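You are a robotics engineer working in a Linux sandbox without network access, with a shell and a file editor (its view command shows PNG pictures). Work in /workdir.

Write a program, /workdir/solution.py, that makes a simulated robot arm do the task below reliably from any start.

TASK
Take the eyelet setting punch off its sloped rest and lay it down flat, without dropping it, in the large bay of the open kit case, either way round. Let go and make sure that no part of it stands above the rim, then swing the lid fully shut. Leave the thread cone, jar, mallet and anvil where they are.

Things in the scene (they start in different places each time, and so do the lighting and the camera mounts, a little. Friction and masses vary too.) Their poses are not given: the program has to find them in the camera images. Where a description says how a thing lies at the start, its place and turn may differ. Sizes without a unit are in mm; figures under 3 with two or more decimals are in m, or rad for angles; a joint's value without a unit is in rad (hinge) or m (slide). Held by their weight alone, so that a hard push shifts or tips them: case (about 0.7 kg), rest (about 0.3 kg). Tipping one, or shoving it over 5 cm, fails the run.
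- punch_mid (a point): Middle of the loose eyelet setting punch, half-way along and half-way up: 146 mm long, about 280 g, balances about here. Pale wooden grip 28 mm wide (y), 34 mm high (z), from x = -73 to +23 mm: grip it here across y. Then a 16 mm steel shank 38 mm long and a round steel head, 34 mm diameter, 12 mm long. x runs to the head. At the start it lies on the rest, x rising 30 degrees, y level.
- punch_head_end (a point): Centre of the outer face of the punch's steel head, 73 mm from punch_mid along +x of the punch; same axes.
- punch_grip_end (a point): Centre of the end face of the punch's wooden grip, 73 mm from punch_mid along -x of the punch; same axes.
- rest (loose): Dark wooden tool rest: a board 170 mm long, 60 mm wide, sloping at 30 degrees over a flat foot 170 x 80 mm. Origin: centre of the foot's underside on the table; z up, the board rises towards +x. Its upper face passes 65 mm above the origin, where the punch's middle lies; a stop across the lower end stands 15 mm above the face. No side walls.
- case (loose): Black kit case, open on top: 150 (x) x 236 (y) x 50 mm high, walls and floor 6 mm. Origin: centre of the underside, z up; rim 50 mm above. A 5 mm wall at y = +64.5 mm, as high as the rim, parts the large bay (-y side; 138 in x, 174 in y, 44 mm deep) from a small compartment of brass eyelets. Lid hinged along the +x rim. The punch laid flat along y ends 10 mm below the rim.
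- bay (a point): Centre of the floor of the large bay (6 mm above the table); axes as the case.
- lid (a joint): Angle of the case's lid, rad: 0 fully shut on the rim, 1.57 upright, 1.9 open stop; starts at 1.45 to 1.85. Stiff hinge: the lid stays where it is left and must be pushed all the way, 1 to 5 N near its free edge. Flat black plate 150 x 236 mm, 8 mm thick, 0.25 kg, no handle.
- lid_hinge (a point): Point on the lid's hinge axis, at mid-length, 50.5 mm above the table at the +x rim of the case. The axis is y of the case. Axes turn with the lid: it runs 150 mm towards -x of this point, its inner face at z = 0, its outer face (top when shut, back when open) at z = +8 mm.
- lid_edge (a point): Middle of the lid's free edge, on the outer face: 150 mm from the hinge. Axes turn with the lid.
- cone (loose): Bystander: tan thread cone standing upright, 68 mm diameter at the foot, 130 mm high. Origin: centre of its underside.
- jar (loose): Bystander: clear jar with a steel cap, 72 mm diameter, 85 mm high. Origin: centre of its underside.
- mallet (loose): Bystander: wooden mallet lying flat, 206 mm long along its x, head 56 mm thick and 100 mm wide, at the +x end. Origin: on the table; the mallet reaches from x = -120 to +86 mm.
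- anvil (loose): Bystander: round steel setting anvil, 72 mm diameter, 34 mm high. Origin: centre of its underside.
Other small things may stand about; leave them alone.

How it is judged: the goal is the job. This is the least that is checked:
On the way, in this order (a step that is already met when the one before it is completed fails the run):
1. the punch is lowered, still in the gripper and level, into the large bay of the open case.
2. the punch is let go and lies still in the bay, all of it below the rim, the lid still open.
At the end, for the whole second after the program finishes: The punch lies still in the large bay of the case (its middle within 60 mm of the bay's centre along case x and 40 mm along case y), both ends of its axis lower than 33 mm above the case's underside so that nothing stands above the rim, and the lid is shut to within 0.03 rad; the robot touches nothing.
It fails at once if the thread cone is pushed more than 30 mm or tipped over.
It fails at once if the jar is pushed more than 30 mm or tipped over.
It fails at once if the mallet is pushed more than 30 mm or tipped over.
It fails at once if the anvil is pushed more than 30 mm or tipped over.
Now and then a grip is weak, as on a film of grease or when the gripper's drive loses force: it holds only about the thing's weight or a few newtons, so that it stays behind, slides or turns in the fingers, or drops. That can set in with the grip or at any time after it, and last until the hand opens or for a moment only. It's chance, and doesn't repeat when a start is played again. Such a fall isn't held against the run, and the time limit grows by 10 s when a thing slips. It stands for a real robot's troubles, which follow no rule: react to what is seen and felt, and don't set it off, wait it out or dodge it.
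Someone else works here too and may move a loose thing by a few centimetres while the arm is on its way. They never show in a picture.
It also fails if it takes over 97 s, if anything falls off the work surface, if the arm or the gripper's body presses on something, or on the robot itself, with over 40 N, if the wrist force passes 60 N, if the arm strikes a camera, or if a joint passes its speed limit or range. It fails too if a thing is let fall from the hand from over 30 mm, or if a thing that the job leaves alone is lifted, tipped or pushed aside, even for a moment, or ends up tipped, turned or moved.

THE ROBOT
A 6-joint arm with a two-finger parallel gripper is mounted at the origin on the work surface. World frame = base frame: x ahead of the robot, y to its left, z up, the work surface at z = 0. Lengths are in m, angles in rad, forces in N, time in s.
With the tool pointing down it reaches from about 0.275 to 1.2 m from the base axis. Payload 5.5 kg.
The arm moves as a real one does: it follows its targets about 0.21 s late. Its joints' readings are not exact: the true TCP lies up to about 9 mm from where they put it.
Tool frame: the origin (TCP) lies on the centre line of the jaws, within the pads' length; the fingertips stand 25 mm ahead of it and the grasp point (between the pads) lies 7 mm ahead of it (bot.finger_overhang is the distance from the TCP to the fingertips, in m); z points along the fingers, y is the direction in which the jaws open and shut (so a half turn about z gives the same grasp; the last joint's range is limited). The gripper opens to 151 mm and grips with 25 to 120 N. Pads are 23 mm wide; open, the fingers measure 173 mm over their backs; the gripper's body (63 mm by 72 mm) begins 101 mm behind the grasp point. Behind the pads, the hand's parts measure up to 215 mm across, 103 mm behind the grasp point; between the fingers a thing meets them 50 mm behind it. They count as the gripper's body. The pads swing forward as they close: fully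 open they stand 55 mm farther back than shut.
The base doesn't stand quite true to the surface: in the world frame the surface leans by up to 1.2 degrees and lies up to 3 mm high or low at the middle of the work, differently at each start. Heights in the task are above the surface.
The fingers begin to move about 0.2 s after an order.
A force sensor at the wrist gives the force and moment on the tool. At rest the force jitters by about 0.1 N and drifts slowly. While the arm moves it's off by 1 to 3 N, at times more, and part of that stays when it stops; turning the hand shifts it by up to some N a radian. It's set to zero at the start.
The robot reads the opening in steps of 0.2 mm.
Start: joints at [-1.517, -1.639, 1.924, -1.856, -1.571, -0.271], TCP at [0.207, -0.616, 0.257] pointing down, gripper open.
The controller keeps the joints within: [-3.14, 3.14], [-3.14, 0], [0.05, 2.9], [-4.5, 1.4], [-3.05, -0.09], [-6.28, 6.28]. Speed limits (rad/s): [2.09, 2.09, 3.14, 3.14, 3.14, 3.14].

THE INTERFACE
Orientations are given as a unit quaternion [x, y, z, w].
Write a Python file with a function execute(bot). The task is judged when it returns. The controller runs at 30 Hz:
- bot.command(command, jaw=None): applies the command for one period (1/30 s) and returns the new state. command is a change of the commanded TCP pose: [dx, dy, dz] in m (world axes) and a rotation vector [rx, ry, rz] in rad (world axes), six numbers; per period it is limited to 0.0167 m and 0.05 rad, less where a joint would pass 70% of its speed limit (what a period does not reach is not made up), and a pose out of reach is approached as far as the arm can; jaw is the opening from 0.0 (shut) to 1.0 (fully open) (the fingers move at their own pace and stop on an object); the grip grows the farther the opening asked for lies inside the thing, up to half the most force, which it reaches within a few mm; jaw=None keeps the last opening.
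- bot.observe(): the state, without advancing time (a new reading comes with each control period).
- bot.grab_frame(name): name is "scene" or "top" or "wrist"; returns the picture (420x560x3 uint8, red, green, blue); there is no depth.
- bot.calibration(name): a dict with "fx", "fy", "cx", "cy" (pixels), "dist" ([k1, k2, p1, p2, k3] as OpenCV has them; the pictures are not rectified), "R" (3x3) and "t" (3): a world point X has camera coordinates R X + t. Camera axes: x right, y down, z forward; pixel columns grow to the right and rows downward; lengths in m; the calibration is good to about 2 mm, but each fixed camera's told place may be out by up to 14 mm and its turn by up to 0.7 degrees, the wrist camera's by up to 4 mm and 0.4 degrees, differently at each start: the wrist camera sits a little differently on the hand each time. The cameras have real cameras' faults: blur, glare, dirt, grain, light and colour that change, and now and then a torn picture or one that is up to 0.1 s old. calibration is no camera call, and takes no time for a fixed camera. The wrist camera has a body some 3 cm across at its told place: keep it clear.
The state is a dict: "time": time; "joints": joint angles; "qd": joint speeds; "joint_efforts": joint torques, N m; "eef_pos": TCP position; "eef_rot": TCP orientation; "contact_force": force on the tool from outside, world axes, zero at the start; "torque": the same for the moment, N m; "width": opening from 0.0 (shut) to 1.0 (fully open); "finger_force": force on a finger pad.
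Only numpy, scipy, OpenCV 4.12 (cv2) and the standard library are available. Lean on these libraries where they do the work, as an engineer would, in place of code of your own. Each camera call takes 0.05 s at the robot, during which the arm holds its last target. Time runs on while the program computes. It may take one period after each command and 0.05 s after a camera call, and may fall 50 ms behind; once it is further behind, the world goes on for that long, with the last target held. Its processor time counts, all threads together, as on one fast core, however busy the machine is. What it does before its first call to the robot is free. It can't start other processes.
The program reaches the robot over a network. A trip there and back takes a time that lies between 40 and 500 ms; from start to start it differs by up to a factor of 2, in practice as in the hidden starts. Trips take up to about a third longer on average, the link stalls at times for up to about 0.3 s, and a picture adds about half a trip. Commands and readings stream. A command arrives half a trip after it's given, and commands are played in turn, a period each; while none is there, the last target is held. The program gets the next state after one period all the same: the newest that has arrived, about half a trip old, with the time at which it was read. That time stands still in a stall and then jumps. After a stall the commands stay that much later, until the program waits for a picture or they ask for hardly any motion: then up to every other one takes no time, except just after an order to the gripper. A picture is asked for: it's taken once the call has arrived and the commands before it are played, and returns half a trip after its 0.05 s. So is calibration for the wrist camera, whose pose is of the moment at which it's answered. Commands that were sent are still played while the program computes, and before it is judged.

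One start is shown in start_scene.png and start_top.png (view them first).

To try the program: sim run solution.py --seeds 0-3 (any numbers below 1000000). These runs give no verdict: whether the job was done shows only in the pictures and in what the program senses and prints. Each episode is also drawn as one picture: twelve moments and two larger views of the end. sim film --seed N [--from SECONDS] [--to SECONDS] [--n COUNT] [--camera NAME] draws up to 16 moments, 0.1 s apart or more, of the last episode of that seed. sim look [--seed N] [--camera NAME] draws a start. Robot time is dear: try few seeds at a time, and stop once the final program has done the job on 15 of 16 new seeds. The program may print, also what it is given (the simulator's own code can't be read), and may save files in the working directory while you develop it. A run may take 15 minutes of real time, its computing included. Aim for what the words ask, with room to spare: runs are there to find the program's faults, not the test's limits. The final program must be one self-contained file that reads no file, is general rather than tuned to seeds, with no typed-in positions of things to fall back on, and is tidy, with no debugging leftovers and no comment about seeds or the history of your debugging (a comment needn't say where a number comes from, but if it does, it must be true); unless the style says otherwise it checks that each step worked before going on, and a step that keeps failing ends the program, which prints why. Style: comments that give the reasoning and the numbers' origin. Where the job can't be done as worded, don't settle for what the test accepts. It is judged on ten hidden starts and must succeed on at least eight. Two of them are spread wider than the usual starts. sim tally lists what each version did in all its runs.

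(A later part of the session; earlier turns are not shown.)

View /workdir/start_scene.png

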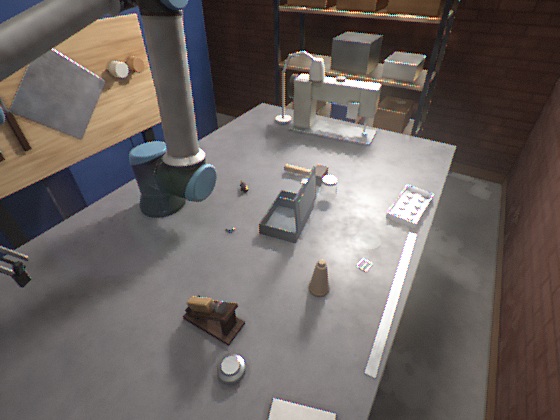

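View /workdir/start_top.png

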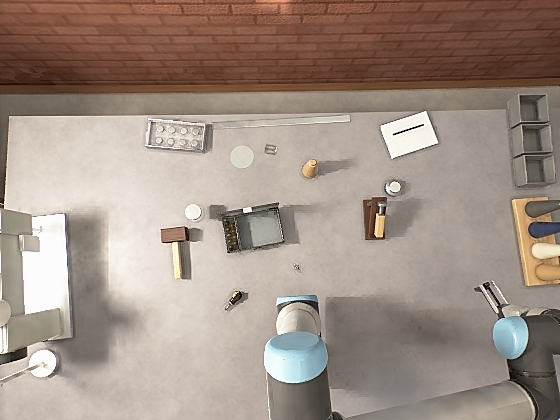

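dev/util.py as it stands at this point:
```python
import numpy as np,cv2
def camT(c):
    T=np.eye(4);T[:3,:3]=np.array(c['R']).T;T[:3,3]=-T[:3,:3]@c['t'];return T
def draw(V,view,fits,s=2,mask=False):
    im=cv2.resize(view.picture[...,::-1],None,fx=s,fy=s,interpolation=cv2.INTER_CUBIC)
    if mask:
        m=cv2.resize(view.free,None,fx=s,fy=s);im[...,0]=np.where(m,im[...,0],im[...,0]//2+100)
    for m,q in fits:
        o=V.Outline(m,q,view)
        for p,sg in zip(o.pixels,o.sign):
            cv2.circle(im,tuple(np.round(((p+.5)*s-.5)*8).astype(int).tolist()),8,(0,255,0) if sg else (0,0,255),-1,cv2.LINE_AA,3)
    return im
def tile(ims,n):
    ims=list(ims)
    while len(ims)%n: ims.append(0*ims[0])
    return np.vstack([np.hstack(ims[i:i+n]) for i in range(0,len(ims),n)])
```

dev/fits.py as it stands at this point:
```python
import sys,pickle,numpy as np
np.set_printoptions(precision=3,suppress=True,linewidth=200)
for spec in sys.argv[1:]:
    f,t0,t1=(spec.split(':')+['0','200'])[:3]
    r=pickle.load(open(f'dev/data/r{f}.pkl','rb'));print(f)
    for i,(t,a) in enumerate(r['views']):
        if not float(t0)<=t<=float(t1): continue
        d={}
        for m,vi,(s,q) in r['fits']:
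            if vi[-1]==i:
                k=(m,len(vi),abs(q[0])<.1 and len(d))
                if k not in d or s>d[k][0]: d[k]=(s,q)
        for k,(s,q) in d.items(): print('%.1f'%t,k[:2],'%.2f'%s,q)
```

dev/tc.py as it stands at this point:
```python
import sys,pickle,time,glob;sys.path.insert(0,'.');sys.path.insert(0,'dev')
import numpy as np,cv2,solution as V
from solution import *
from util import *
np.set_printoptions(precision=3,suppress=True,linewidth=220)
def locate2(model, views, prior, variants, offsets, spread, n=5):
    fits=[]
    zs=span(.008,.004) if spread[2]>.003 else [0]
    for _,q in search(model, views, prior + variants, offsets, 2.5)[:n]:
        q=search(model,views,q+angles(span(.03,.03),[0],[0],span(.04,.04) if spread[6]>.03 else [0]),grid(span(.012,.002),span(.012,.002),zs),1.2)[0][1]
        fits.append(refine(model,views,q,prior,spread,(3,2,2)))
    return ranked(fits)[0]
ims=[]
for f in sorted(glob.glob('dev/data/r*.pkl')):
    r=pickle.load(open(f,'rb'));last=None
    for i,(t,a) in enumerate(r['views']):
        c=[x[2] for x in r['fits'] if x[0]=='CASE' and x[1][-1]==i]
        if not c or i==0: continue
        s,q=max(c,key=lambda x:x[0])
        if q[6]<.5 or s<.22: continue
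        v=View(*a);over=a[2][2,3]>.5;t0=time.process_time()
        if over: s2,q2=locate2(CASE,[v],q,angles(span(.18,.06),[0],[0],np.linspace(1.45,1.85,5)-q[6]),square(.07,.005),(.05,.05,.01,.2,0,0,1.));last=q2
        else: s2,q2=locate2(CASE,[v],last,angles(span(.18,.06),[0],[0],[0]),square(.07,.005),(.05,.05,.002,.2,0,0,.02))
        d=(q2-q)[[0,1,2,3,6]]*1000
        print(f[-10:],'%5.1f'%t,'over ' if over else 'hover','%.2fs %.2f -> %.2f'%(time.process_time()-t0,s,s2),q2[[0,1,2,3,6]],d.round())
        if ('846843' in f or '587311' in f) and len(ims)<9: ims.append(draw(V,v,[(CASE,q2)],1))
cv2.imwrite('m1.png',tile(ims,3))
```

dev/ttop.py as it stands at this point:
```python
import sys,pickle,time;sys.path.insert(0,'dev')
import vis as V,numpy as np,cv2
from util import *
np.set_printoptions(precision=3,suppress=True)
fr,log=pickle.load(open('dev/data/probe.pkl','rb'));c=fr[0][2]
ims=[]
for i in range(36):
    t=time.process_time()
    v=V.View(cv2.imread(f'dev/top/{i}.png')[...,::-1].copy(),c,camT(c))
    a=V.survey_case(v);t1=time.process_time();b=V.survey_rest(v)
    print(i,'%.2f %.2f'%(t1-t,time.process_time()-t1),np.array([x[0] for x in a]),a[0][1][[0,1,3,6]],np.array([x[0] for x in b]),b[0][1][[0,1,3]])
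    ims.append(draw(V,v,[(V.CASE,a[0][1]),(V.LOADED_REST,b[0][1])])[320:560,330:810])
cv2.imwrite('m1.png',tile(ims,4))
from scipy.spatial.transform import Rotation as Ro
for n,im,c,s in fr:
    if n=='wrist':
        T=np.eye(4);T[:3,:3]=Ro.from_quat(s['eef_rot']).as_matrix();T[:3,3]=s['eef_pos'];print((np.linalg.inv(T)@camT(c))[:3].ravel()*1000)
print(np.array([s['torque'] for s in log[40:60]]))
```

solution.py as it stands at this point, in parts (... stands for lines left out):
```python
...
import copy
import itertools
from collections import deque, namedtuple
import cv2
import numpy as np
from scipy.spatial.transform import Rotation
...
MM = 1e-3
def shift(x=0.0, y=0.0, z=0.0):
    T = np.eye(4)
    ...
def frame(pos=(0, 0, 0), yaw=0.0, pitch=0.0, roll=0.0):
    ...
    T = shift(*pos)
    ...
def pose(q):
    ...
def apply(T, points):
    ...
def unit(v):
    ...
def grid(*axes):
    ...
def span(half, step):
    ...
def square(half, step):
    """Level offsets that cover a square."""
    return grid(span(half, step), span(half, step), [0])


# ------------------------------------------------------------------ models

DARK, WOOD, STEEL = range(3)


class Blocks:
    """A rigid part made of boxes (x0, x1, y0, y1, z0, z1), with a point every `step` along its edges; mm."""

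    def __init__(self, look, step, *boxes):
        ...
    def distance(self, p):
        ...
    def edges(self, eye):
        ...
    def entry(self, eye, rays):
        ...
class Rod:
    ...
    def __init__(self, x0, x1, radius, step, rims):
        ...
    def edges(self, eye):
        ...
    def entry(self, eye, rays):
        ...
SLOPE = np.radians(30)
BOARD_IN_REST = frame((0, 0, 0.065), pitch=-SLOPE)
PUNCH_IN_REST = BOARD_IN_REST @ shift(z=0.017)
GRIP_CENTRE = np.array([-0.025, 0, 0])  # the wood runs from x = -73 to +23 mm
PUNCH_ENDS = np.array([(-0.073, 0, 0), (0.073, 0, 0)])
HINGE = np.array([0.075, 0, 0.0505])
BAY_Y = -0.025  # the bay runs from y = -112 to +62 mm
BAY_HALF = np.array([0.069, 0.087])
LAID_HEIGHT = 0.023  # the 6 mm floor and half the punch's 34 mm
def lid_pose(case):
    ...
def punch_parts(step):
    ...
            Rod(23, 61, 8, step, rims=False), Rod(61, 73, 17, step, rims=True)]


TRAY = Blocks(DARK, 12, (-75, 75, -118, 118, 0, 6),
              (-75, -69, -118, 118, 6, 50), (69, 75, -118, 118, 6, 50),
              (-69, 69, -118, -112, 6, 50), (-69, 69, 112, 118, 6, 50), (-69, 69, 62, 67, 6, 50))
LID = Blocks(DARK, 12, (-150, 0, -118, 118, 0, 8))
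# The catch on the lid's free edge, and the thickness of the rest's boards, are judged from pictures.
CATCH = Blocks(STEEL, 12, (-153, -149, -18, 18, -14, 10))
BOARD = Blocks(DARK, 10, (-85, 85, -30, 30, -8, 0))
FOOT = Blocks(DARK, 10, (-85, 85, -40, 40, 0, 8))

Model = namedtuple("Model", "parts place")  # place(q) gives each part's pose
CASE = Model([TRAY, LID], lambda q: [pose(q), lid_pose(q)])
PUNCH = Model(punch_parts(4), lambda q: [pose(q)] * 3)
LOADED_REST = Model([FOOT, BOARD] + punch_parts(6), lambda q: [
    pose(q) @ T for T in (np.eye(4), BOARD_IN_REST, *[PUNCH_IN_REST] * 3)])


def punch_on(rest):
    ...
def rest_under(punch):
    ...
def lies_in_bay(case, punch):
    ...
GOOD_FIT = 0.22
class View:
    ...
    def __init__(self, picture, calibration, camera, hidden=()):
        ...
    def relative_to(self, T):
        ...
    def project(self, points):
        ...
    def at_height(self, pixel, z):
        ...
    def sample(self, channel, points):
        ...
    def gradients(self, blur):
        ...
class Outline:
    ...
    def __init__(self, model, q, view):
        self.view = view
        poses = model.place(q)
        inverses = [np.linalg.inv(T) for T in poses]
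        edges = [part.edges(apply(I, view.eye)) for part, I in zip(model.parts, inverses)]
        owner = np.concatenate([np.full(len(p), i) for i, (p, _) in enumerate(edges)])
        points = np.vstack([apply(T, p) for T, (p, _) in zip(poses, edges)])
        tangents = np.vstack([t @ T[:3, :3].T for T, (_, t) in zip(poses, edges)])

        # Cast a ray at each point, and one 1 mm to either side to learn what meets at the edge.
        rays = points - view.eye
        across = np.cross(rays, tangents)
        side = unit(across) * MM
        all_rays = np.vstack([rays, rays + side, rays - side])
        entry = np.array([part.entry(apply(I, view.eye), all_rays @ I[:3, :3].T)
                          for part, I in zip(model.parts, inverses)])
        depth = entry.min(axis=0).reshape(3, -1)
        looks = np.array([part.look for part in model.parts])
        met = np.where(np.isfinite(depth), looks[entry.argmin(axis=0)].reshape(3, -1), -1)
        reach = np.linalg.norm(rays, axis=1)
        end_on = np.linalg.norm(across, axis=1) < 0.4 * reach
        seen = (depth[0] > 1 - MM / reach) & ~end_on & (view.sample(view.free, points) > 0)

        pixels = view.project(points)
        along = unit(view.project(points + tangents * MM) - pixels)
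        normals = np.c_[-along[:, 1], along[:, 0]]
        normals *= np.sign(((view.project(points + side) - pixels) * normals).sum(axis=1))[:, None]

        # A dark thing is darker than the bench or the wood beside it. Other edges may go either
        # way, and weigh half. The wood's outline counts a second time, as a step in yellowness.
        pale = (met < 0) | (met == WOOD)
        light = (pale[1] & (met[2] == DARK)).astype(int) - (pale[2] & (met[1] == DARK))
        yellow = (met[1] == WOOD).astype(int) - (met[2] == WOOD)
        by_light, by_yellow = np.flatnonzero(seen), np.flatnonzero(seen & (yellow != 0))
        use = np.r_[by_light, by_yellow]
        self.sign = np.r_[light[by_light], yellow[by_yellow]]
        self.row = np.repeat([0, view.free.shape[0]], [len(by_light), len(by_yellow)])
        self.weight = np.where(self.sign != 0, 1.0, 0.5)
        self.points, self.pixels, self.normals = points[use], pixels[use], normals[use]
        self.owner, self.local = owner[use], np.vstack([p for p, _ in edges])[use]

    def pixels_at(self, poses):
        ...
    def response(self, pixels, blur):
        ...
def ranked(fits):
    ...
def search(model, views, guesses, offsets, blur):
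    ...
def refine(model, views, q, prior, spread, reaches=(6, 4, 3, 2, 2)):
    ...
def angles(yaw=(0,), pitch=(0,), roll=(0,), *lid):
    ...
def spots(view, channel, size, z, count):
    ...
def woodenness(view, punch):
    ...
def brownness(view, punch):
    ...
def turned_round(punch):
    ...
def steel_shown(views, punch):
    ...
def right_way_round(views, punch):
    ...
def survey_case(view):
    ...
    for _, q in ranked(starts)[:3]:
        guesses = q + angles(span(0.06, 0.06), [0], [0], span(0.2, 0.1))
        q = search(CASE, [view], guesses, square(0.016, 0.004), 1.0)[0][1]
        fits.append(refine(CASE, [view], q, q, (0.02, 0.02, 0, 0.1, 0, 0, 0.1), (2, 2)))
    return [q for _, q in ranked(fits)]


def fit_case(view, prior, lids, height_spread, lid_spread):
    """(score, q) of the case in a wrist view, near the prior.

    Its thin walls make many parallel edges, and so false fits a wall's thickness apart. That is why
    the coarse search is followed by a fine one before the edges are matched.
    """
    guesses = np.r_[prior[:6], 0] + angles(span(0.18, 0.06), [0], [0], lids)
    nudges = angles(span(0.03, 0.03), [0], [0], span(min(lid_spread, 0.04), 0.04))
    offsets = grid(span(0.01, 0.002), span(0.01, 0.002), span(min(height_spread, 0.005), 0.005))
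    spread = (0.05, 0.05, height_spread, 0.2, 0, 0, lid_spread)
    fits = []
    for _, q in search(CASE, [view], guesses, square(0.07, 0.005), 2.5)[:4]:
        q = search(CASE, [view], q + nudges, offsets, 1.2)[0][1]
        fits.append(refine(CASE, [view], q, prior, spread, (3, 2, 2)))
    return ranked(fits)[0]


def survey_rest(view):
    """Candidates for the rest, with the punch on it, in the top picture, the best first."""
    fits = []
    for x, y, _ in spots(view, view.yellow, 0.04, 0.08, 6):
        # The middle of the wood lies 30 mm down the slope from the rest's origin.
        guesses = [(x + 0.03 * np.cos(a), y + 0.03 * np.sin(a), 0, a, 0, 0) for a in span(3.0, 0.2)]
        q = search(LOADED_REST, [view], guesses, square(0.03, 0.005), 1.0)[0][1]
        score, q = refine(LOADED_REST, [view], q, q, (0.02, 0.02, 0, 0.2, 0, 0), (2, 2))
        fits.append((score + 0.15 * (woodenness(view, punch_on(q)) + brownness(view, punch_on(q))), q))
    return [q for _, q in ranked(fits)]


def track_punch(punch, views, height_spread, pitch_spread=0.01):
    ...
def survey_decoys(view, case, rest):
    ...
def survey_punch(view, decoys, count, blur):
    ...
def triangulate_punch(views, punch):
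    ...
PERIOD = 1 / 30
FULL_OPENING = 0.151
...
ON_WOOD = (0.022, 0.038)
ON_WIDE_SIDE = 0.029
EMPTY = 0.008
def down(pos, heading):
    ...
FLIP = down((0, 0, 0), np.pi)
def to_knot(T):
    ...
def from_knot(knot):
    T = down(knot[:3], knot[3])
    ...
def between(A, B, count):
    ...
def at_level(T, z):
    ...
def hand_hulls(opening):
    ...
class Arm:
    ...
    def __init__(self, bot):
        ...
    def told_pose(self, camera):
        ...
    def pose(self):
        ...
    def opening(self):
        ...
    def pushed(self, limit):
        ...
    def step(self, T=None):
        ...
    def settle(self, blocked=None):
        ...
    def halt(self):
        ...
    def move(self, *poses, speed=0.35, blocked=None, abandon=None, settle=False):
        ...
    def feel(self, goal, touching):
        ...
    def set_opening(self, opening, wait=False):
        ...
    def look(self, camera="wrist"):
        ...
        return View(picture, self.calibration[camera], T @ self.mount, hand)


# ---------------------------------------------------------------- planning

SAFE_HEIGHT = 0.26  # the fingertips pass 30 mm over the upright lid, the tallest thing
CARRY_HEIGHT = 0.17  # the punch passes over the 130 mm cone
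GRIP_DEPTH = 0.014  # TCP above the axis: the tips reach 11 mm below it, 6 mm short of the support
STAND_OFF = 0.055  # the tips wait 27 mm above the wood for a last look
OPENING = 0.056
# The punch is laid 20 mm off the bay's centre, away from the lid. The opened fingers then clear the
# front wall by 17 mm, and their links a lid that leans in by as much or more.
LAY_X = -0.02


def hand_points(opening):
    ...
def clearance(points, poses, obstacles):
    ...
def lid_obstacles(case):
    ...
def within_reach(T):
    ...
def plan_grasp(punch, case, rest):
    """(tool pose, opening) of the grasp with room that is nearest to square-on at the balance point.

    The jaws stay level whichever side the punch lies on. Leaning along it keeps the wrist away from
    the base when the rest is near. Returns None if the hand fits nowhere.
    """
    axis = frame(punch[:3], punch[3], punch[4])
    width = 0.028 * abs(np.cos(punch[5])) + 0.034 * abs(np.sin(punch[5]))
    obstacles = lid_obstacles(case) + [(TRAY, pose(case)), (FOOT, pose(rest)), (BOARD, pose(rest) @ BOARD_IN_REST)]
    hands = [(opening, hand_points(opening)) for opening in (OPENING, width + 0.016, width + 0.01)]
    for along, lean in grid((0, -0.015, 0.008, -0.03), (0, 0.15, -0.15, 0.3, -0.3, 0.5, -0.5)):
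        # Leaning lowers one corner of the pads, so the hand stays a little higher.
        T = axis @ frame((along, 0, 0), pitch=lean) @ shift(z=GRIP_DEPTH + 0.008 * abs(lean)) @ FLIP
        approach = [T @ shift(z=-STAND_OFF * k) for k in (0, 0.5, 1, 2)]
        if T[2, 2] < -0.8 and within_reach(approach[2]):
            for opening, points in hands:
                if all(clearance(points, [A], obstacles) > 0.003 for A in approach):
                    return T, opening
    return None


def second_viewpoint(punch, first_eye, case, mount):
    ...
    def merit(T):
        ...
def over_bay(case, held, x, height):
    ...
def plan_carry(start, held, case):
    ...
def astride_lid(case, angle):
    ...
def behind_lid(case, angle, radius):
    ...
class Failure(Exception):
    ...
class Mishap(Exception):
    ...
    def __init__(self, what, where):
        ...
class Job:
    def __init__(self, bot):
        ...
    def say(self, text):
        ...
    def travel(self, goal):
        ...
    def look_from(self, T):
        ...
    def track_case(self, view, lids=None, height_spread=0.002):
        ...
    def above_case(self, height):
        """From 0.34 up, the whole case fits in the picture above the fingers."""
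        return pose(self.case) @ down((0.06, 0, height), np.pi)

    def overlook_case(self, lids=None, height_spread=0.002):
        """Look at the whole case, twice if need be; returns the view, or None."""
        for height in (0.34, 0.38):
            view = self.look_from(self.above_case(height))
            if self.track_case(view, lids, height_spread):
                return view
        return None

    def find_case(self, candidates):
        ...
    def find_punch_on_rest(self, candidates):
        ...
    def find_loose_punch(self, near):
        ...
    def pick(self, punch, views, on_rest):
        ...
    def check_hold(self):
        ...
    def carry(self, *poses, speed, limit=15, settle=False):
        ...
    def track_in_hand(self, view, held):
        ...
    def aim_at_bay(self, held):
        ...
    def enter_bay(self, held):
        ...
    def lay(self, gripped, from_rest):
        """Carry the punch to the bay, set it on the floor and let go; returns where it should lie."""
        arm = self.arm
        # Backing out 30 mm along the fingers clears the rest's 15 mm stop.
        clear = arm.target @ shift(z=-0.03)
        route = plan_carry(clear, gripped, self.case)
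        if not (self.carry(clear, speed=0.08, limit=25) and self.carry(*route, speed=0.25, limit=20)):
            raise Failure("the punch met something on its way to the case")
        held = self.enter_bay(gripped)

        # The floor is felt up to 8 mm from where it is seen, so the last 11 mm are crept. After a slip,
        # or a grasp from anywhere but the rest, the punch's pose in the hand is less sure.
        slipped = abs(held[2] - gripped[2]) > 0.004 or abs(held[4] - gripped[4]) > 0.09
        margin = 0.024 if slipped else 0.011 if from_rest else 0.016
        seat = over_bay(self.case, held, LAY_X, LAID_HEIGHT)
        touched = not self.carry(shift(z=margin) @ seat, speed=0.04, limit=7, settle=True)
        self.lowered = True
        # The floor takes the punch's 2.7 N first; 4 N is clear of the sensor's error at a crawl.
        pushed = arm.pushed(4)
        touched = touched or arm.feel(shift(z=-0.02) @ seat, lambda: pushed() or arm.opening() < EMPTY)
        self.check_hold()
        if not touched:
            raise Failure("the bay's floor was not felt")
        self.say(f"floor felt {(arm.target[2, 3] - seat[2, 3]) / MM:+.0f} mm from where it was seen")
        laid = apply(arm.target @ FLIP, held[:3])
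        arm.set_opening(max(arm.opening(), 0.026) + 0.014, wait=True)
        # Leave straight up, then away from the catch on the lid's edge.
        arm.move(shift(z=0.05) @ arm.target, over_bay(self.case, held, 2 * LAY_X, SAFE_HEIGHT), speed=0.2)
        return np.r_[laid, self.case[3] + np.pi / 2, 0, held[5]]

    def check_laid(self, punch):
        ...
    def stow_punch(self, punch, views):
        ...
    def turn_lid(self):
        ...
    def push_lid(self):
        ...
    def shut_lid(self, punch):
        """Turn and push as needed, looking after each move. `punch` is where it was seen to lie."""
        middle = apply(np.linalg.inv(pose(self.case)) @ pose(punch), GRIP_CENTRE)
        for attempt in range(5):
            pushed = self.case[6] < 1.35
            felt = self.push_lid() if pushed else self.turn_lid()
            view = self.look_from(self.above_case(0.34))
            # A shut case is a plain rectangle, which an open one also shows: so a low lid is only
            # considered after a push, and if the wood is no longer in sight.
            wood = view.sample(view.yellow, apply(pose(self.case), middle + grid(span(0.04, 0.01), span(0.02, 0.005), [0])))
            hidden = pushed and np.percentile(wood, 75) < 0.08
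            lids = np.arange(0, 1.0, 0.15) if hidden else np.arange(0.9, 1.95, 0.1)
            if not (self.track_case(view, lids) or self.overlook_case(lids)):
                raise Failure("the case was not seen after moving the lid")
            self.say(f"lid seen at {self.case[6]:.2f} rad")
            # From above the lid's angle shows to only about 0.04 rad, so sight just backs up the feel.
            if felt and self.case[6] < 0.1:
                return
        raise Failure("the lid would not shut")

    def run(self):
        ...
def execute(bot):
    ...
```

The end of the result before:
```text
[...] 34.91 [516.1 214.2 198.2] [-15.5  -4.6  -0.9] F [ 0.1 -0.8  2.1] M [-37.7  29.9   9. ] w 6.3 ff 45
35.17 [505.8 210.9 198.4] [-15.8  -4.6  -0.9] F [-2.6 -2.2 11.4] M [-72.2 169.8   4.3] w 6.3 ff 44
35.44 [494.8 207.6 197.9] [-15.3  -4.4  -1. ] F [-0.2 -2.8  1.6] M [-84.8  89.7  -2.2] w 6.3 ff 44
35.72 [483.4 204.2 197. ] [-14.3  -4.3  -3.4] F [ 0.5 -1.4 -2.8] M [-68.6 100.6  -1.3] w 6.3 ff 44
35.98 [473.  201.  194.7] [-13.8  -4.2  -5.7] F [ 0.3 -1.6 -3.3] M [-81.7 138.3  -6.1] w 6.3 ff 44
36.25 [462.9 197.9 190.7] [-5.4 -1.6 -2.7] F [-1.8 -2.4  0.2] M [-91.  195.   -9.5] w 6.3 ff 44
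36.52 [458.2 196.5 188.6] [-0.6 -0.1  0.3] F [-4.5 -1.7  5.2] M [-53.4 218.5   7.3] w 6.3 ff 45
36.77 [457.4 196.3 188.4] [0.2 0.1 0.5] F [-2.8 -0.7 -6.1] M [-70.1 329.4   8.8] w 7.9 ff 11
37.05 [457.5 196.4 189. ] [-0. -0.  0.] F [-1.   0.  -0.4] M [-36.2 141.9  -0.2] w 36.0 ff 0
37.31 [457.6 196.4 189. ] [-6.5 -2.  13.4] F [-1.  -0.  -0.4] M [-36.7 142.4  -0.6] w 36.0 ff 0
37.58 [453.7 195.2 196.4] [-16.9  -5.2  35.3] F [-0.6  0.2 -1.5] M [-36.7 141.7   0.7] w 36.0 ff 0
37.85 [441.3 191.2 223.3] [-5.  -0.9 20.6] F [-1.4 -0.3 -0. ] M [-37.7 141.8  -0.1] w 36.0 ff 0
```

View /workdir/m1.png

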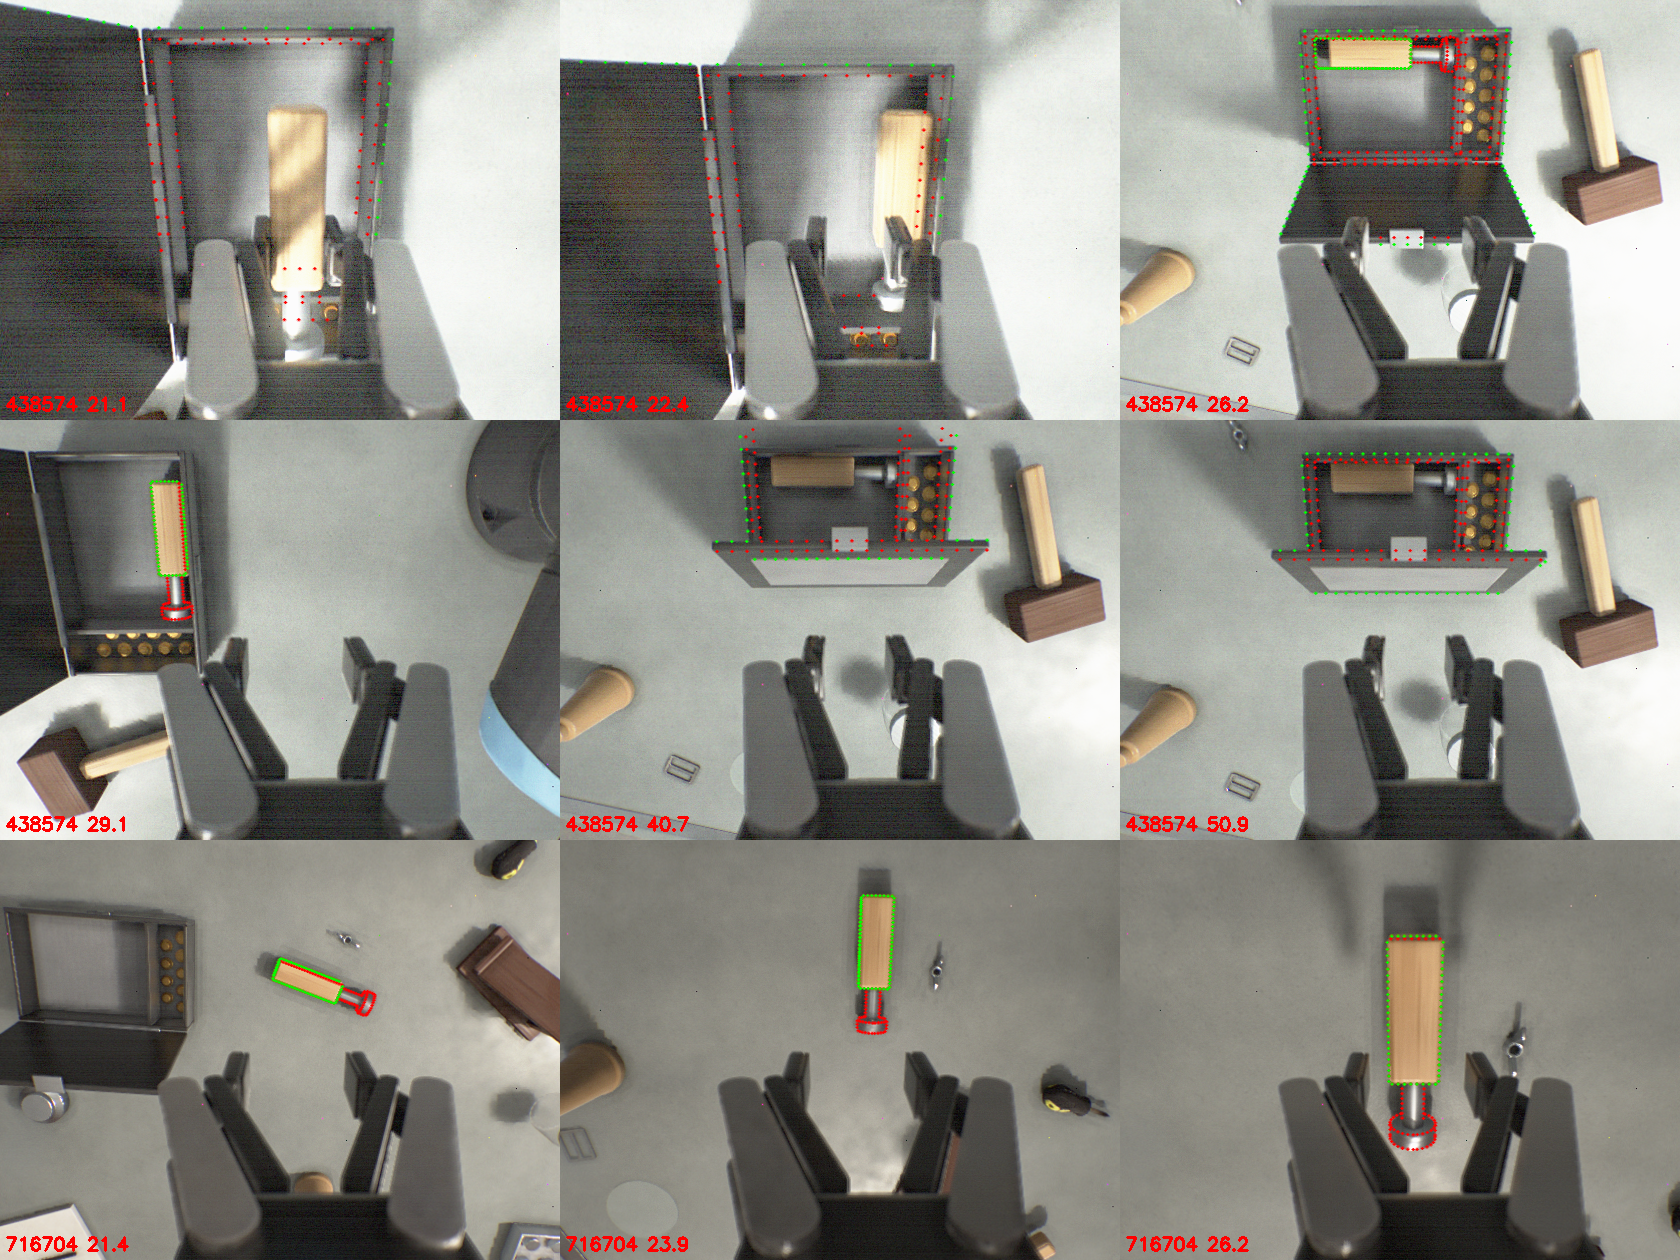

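```bash
cd /workdir; python3 - <<'E'
s=open('solution.py').read()
def rep(a,b):
    global s
    assert s.count(a)==1,a
    s=s.replace(a,b)
def cut(a,b,new):
    global s
    i=s.index(a);j=s.index(b,i);s=s[:i]+new+s[j:]
cut("def fit_case(","def survey_rest(",'''def fit_case(view, prior, lids, height_spread, lid_spread):
    """(score, q) of the case in a wrist view, near the prior.

    Thin walls and the label on the lid make many parallel edges, and so false fits. That is why the
    coarse search is followed by a fine one, and why a fit must score 0.01 more for each 10 mm that
    it lies from the prior.
    """
    guesses = np.r_[prior[:6], 0] + angles(span(0.18, 0.06), [0], [0], lids)
    near = guesses[np.abs(guesses[:, 3] - prior[3]) < 0.1]
    starts = (search(CASE, [view], guesses, square(0.07, 0.005), 2.5)[:3]
              + search(CASE, [view], near, square(0.012, 0.003), 1.2)[:2])
    nudges = angles(span(0.03, 0.03), [0], [0], span(min(lid_spread, 0.04), 0.04))
    offsets = grid(span(0.01, 0.002), span(0.01, 0.002), span(min(height_spread, 0.005), 0.005))
    spread = (0.05, 0.05, height_spread, 0.2, 0, 0, lid_spread)
    fits = [refine(CASE, [view], search(CASE, [view], q + nudges, offsets, 1.2)[0][1], prior, spread, (3, 2, 2))
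            for _, q in starts]
    return max(fits, key=lambda fit: fit[0] - np.linalg.norm(fit[1][:2] - prior[:2]))


''')
rep('''GRIP_DEPTH = 0.014  # TCP above the axis: the tips reach 11 mm below it, 6 mm short of the support
STAND_OFF = 0.055  # the tips wait 27 mm above the wood for a last look
OPENING = 0.056''','''GRIP_DEPTH = 0.016  # TCP above the axis: the tips reach 9 mm below it, 8 mm short of the support
STAND_OFF = 0.055  # the tips wait 29 mm above the wood for a last look
OPENING = 0.05  # 11 mm on each side of the wood''')
rep('''for opening in (OPENING, width + 0.016, width + 0.01)]''','''for opening in width + np.array([0.022, 0.016, 0.01])]
    depth = GRIP_DEPTH + (width - 0.028) / 3  # on its side the axis is 2 mm nearer the support''')
rep("shift(z=GRIP_DEPTH + 0.008 * abs(lean))","shift(z=depth + 0.008 * abs(lean))")
rep('''        # Backing out 30 mm along the fingers clears the rest's 15 mm stop.
        clear = arm.target @ shift(z=-0.03)
        route = plan_carry(clear, gripped, self.case)
        if not (self.carry(clear, speed=0.08, limit=25) and self.carry(*route, speed=0.25, limit=20)):
''','''        # Backing out 30 mm along the fingers clears the rest's 15 mm stop. That also ends the pressure
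        # which the shutting pads put on the support, so a change of force means nothing until it is done.
        arm.move(arm.target @ shift(z=-0.03), speed=0.08, settle=True)
        self.check_hold()
        if not self.carry(*plan_carry(arm.target, gripped, self.case), speed=0.25):
''')
rep('''        """From 0.34 up, the whole case fits in the picture above the fingers."""
        return pose(self.case) @ down((0.06, 0, height), np.pi)''','''        """From 0.35 up, the whole case fits in the picture above the fingers."""
        return pose(self.case) @ down((0.052, 0, height), np.pi)''')
rep("for height in (0.34, 0.38)","for height in (0.35, 0.39)")
rep("self.above_case(0.34)","self.above_case(0.35)")
rep("np.arange(0.9, 1.95, 0.1)","np.arange(0.9, 1.95, 0.08)")
rep('''        # The floor is felt up to 8 mm from where it is seen, so the last 11 mm are crept.''','''        # The floor is felt up to 8 mm from where it is seen, so the last 10 mm are crept.''')
rep("0.011 if from_rest else 0.016","0.01 if from_rest else 0.014")
open('solution.py','w').write(s)
E
cat > dev/tc.py <<'E'
import sys,pickle,time,glob;sys.path.insert(0,'.');sys.path.insert(0,'dev')
import numpy as np,cv2,solution as V
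from solution import *
from util import *
np.set_printoptions(precision=3,suppress=True,linewidth=220)
ims=[]
for f in '846843 238458 810956 143492 574378 223677 96369 438574'.split():
    r=pickle.load(open(f'dev/data/r{f}.pkl','rb'));last=None;pl=None
    ff=np.array([(l[0]['time'],l[0]['finger_force']) for l in r['log'] if l[2]==0 and l[0]['width']>.14 and l[0]['width']<.18]);print(f,'grip force pct',np.percentile(ff[:,1],[2,5,50]))
    for i,(t,a) in enumerate(r['views']):
        c=[x[2] for x in r['fits'] if x[0]=='CASE' and x[1][-1]==i]
        if not c: continue
        s,q=max(c,key=lambda x:x[0])
        if i==0: last=q;continue
        v=View(*a);t0=time.process_time()
        if i==1: fr=(np.linspace(1.45,1.85,5),.01,1.)
        elif q[6]<.3: fr=(np.arange(0,1,.15),.002,1.)
        elif q[6]<1.4: fr=(np.arange(.9,1.95,.08),.002,1.)
        else: fr=(last[6:],.002,.015)
        s2,q2=fit_case(v,last,*fr);last=q2
        print('  %5.1f'%t,'%.2fs %.2f -> %.2f'%(time.process_time()-t0,s,s2),q2[[0,1,2,3,6]],((q2-q)[[0,1,2,3,6]]*1000).round())
E
OMP_NUM_THREADS=1 python3 dev/tc.py
```

```text
846843 grip force pct [59.873 59.893 59.938]
    5.4 0.95s 0.40 -> 0.40 [ 0.494  0.185  0.006 -0.3    1.771] [-0. -0.  0.  2.  1.]
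   20.5 0.17s 0.31 -> 0.35 [ 0.517  0.202  0.006 -0.277  1.772] [-8. -5. -0. 61.  1.]
   22.1 0.17s 0.37 -> 0.37 [ 0.521  0.205  0.006 -0.309  1.772] [-0.  0.  0.  1.  1.]
   34.8 0.22s 0.39 -> 0.39 [ 0.526  0.203  0.006 -0.309  1.773] [ 0.  0.  0. -1.  0.]
   46.5 1.30s 0.34 -> 0.34 [ 0.526  0.203  0.006 -0.311  1.059] [ -0.  -1.  -0.  -0. -84.]
   57.9 0.56s 0.38 -> 0.37 [ 0.527  0.203  0.006 -0.314  0.014] [ 0.  0. -0. -0. -2.]
238458 grip force pct [60.027 60.085 60.116]
    5.3 0.69s 0.54 -> 0.54 [ 0.447  0.153  0.007 -0.016  1.829] [0. 0. 0. 0. 0.]
   21.8 0.13s 0.43 -> 0.43 [ 0.422  0.137  0.006 -0.013  1.828] [0. 0. 0. 0. 0.]
   23.4 0.13s 0.51 -> 0.51 [ 0.423  0.136  0.005 -0.012  1.828] [0. 0. 0. 0. 0.]
   36.9 1.00s 0.53 -> 0.55 [ 0.416  0.138  0.006 -0.006  1.78 ] [ -0.   0.  -0.   4. 580.]
   51.2 0.38s 0.51 -> 0.38 [ 0.415  0.123  0.007 -0.007  0.438] [  1. -16.   3.  -1. 438.]
   63.1 0.39s 0.56 -> 0.50 [ 0.414  0.133  0.006 -0.004  0.172] [ -1.  -5.   4.   2. 190.]
810956 grip force pct [60.054 60.08  60.241]
    4.3 0.57s 0.40 -> 0.40 [ 0.557 -0.115  0.002  0.061  1.861] [0. 0. 0. 0. 0.]
   18.7 0.13s 0.35 -> 0.35 [ 0.557 -0.113  0.002  0.062  1.861] [0. 0. 0. 0. 0.]
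   29.4 0.16s 0.39 -> 0.39 [ 0.555 -0.115  0.002  0.063  1.858] [-0.  0.  0.  0. -0.]
   41.5 0.99s 0.46 -> 0.46 [ 0.554 -0.113  0.002  0.058  1.082] [-0. -0. -0. -0. 18.]
   51.5 0.40s 0.45 -> 0.45 [ 0.555 -0.114  0.002  0.058 -0.006] [-0. -0. -0.  0.  3.]
143492 grip force pct [59.31  59.504 59.603]
    4.8 0.57s 0.46 -> 0.46 [ 0.56   0.115  0.005 -0.037  1.694] [0. 0. 0. 0. 0.]
   19.0 0.13s 0.51 -> 0.51 [ 0.558  0.126  0.007 -0.04   1.695] [0. 0. 0. 0. 0.]
   20.4 0.13s 0.52 -> 0.52 [ 0.558  0.126  0.007 -0.038  1.694] [0. 0. 0. 0. 0.]
   31.4 0.17s 0.48 -> 0.48 [ 0.561  0.133  0.007 -0.036  1.692] [0. 0. 0. 0. 0.]
   42.5 0.96s 0.48 -> 0.48 [ 0.558  0.135  0.005 -0.04   1.066] [0. 0. 0. 0. 0.]
   52.9 0.43s 0.54 -> 0.54 [ 0.558  0.135  0.005 -0.043 -0.036] [-0. -0.  0.  0.  1.]
574378 grip force pct [60.158 60.163 60.233]
    5.1 0.66s 0.52 -> 0.52 [ 0.52   0.192  0.009 -0.145  1.702] [0. 0. 0. 0. 0.]
   19.8 0.13s 0.53 -> 0.53 [ 0.521  0.191  0.01  -0.145  1.702] [0. 0. 0. 0. 0.]
   32.7 0.17s 0.51 -> 0.51 [ 0.52   0.192  0.01  -0.143  1.703] [-0. -0. -0. -0. -1.]
   44.3 0.95s 0.56 -> 0.56 [ 0.52   0.193  0.008 -0.146  1.067] [-0. -0. -0. -0.  0.]
   56.0 0.37s 0.59 -> 0.59 [ 0.521  0.193  0.008 -0.148 -0.028] [ 0.  0. -0.  0.  0.]
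223677 grip force pct [64.342 65.733 66.042]
    5.6 0.57s 0.47 -> 0.47 [ 0.606  0.263  0.005 -0.187  1.487] [-0. -0. -0. -0.  0.]
   22.0 0.13s 0.42 -> 0.42 [ 0.625  0.259  0.004 -0.161  1.487] [ 0. -0. -0. -0.  0.]
   25.5 0.14s 0.46 -> 0.46 [ 0.625  0.259  0.004 -0.188  1.488] [ 0. -0. -0.  0.  0.]
   27.4 0.17s 0.38 -> 0.35 [ 0.625  0.261  0.004 -0.188  1.489] [  1.   0.   0. -10.   6.]
   38.8 0.20s 0.47 -> 0.47 [ 0.623  0.266  0.004 -0.187  1.49 ] [-0. -0. -0. -1.  1.]
   49.8 1.21s 0.50 -> 0.50 [ 0.62   0.266  0.002 -0.193  1.062] [-0. -0.  0. -0.  5.]
   61.6 0.48s 0.42 -> 0.43 [ 0.62   0.266  0.002 -0.194 -0.015] [-0. -0.  0.  1.  4.]
96369 grip force pct [59.427 60.009 60.032]
    3.9 0.72s 0.55 -> 0.55 [ 0.437 -0.223  0.003  0.095  1.732] [0. 0. 0. 0. 0.]
   33.8 0.16s 0.47 -> 0.47 [ 0.433 -0.221  0.004  0.101  1.734] [0. 0. 0. 0. 0.]
   48.2 0.20s 0.53 -> 0.54 [ 0.437 -0.223  0.003  0.099  1.731] [-0.  0.  1.  0. -3.]
   59.9 1.12s 0.54 -> 0.54 [ 0.442 -0.221  0.001  0.103  1.072] [ 0. -0.  0. -0.  3.]
   70.8 0.57s 0.58 -> 0.58 [ 0.443 -0.221  0.001  0.104 -0.031] [-0.  0.  0. -0. -2.]
438574 grip force pct [59.903 59.909 59.958]
    5.4 0.80s 0.42 -> 0.42 [0.429 0.258 0.002 0.303 1.811] [0. 0. 0. 0. 0.]
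   21.1 0.19s 0.38 -> 0.38 [0.427 0.237 0.004 0.301 1.81 ] [0. 0. 0. 0. 0.]
   22.4 0.17s 0.39 -> 0.39 [0.425 0.235 0.004 0.296 1.81 ] [0. 0. 0. 0. 0.]
   26.2 0.23s 0.43 -> 0.43 [0.43  0.235 0.003 0.298 1.813] [0. 0. 0. 0. 0.]
   40.7 1.57s 0.41 -> 0.43 [0.431 0.237 0.003 0.305 1.128] [  34.   11.   -0.    3. -239.]
   50.9 1.64s 0.42 -> 0.40 [0.375 0.22  0.002 0.297 1.345] [-30.  -9.   0.  -3. 210.]
   60.7 0.39s 0.41 -> 0.41 [ 0.405  0.229  0.002  0.3   -0.008] [-0.  0.  0. -0.  1.]
```

```bash
cd /workdir; python3 - <<'E'
s=open('solution.py').read()
def rep(a,b):
    global s
    assert s.count(a)==1,a
    s=s.replace(a,b)
rep("DARK, WOOD, STEEL = range(3)","DARK, WOOD, STEEL, PALE = range(4)")
rep('''# The catch on the lid's free edge, and the thickness of the rest's boards, are judged from pictures.
''','''# The lid's label and catch, and the thickness of the rest's boards, are judged from pictures.
LABEL = Blocks(PALE, 24, (-125, -25, -93, 93, 8, 8.3))
''')
rep("CASE = Model([TRAY, LID], lambda q: [pose(q), lid_pose(q)])","CASE = Model([TRAY, LID, LABEL], lambda q: [pose(q), *[lid_pose(q)] * 2])")
rep('''        # A dark thing is darker than the bench or the wood beside it. Other edges may go either
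        # way, and weigh half. The wood's outline counts a second time, as a step in yellowness.
        pale = (met < 0) | (met == WOOD)''','''        # A dark thing is darker than the bench, wood or label beside it. Other edges may go either
        # way, and weigh half. The wood's outline counts a second time, as a step in yellowness.
        pale = (met < 0) | (met == WOOD) | (met == PALE)''')
rep("Thin walls and the label on the lid make many parallel edges","The thin walls make many parallel edges")
rep('''            # A shut case is a plain rectangle, which an open one also shows: so a low lid is only
            # considered after a push, and if the wood is no longer in sight.''','''            # An open case shows the outline of a shut one too, so a low lid is only considered
            # after a push, and if the wood is no longer in sight.''')
open('solution.py','w').write(s)
E
cat >> dev/tc.py <<'E'
        if q[6]<1.4 and f!='238458': ims.append(draw(V,v,[(CASE,q2)],1)[:230,100:460])
cv2.imwrite('m1.png',tile(ims,5))
E
sed -i 's/ 238458 810956/ 810956/' dev/tc.py; OMP_NUM_THREADS=1 python3 dev/tc.py | grep -v grip; cat > dev/ttop.py <<'E'
import sys,pickle;sys.path.insert(0,'.');sys.path.insert(0,'dev')
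import solution as V,numpy as np,cv2
from util import *
fr,log=pickle.load(open('dev/data/probe.pkl','rb'));c=fr[0][2]
ims=[]
for i in range(36):
    v=V.View(cv2.imread(f'dev/top/{i}.png')[...,::-1].copy(),c,camT(c))
    ims.append(draw(V,v,[(V.CASE,V.survey_case(v)[0]),(V.LOADED_REST,V.survey_rest(v)[0])],1)[160:300,150:430])
cv2.imwrite('m2.png',tile(ims,6))
E
OMP_NUM_THREADS=1 python3 dev/ttop.py
```

View /workdir/m1.png

View /workdir/m2.png

```text
    5.4 1.15s 0.40 -> 0.40 [ 0.494  0.185  0.006 -0.3    1.771] [-0. -0.  0.  2.  1.]
   20.5 0.26s 0.31 -> 0.35 [ 0.517  0.202  0.006 -0.277  1.772] [-8. -5. -0. 61.  1.]
   22.1 0.24s 0.37 -> 0.37 [ 0.521  0.205  0.006 -0.309  1.772] [-0.  0.  0.  1.  1.]
   34.8 0.30s 0.39 -> 0.39 [ 0.526  0.203  0.006 -0.309  1.773] [ 0.  0.  0. -1.  0.]
   46.5 1.75s 0.34 -> 0.40 [ 0.526  0.203  0.006 -0.308  1.079] [  0.  -1.  -0.   2. -64.]
   57.9 0.58s 0.38 -> 0.47 [ 0.527  0.202  0.006 -0.313  0.023] [ 0. -0. -0.  1.  6.]
    4.3 0.93s 0.40 -> 0.40 [ 0.557 -0.115  0.002  0.061  1.861] [0. 0. 0. 0. 0.]
   18.7 0.25s 0.35 -> 0.35 [ 0.557 -0.113  0.002  0.062  1.861] [0. 0. 0. 0. 0.]
   29.4 0.31s 0.39 -> 0.39 [ 0.555 -0.115  0.002  0.063  1.858] [-0.  0.  0.  0. -0.]
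   41.5 1.80s 0.46 -> 0.49 [ 0.554 -0.113  0.002  0.058  1.08 ] [ 0. -0. -0.  0. 15.]
   51.5 0.82s 0.45 -> 0.51 [ 0.555 -0.114  0.002  0.059 -0.011] [ 0. -0. -0.  1. -2.]
    4.8 1.02s 0.46 -> 0.46 [ 0.56   0.115  0.005 -0.037  1.694] [0. 0. 0. 0. 0.]
   19.0 0.22s 0.51 -> 0.51 [ 0.558  0.126  0.007 -0.04   1.695] [0. 0. 0. 0. 0.]
   20.4 0.22s 0.52 -> 0.52 [ 0.558  0.126  0.007 -0.038  1.694] [0. 0. 0. 0. 0.]
   31.4 0.29s 0.48 -> 0.48 [ 0.561  0.133  0.007 -0.036  1.692] [0. 0. 0. 0. 0.]
   42.5 1.73s 0.48 -> 0.51 [ 0.558  0.135  0.005 -0.04   1.064] [ 0. -0. -0. -0. -2.]
   52.9 0.78s 0.54 -> 0.58 [ 0.558  0.135  0.005 -0.043 -0.031] [ 0. -0.  0.  0.  7.]
    5.1 1.00s 0.52 -> 0.52 [ 0.52   0.192  0.009 -0.145  1.702] [0. 0. 0. 0. 0.]
   19.8 0.22s 0.53 -> 0.53 [ 0.521  0.191  0.01  -0.145  1.702] [0. 0. 0. 0. 0.]
   32.7 0.27s 0.51 -> 0.51 [ 0.52   0.192  0.01  -0.143  1.703] [-0. -0. -0. -0. -1.]
   44.3 1.76s 0.56 -> 0.58 [ 0.52   0.193  0.008 -0.147  1.065] [ 0. -0. -0. -0. -2.]
   56.0 0.80s 0.59 -> 0.63 [ 0.521  0.193  0.008 -0.148 -0.029] [ 0. -0. -0. -0. -1.]
    5.6 0.92s 0.47 -> 0.47 [ 0.606  0.263  0.005 -0.187  1.487] [-0. -0. -0. -0.  0.]
   22.0 0.23s 0.42 -> 0.42 [ 0.625  0.259  0.004 -0.161  1.487] [ 0. -0. -0. -0.  0.]
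   25.5 0.24s 0.46 -> 0.46 [ 0.625  0.259  0.004 -0.188  1.488] [ 0. -0. -0.  0.  0.]
   27.4 0.22s 0.38 -> 0.35 [ 0.625  0.261  0.004 -0.188  1.489] [  1.   0.   0. -10.   6.]
   38.8 0.27s 0.47 -> 0.47 [ 0.623  0.266  0.004 -0.187  1.49 ] [-0. -0. -0. -1.  1.]
   49.8 1.71s 0.50 -> 0.52 [ 0.62   0.266  0.002 -0.194  1.057] [-0. -0.  0. -1.  0.]
   61.6 0.76s 0.42 -> 0.49 [ 0.62   0.265  0.002 -0.196 -0.025] [-0. -1.  0. -0. -6.]
    3.9 0.82s 0.55 -> 0.55 [ 0.437 -0.223  0.003  0.095  1.732] [0. 0. 0. 0. 0.]
   33.8 0.21s 0.47 -> 0.47 [ 0.433 -0.221  0.004  0.101  1.734] [0. 0. 0. 0. 0.]
   48.2 0.26s 0.53 -> 0.54 [ 0.437 -0.223  0.003  0.099  1.731] [-0.  0.  1.  0. -3.]
   59.9 1.61s 0.54 -> 0.56 [ 0.442 -0.221  0.001  0.103  1.069] [ 0. -0.  0. -1. -0.]
   70.8 0.74s 0.58 -> 0.59 [ 0.443 -0.221  0.001  0.104 -0.026] [ 0. -0.  0.  1.  4.]
    5.4 0.94s 0.42 -> 0.42 [0.429 0.258 0.002 0.303 1.811] [0. 0. 0. 0. 0.]
   21.1 0.21s 0.38 -> 0.38 [0.427 0.237 0.004 0.301 1.81 ] [0. 0. 0. 0. 0.]
   22.4 0.20s 0.39 -> 0.39 [0.425 0.235 0.004 0.296 1.81 ] [0. 0. 0. 0. 0.]
   26.2 0.26s 0.43 -> 0.43 [0.43  0.235 0.003 0.298 1.813] [0. 0. 0. 0. 0.]
   40.7 1.65s 0.41 -> 0.46 [0.431 0.237 0.003 0.304 1.127] [  34.   11.   -0.    2. -240.]
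   50.9 1.70s 0.42 -> 0.46 [0.405 0.229 0.002 0.299 1.136] [ 0.  0.  0. -1.  1.]
   60.7 0.77s 0.41 -> 0.51 [ 0.406  0.229  0.002  0.301 -0.006] [ 0.  0. -0.  0.  3.]
```

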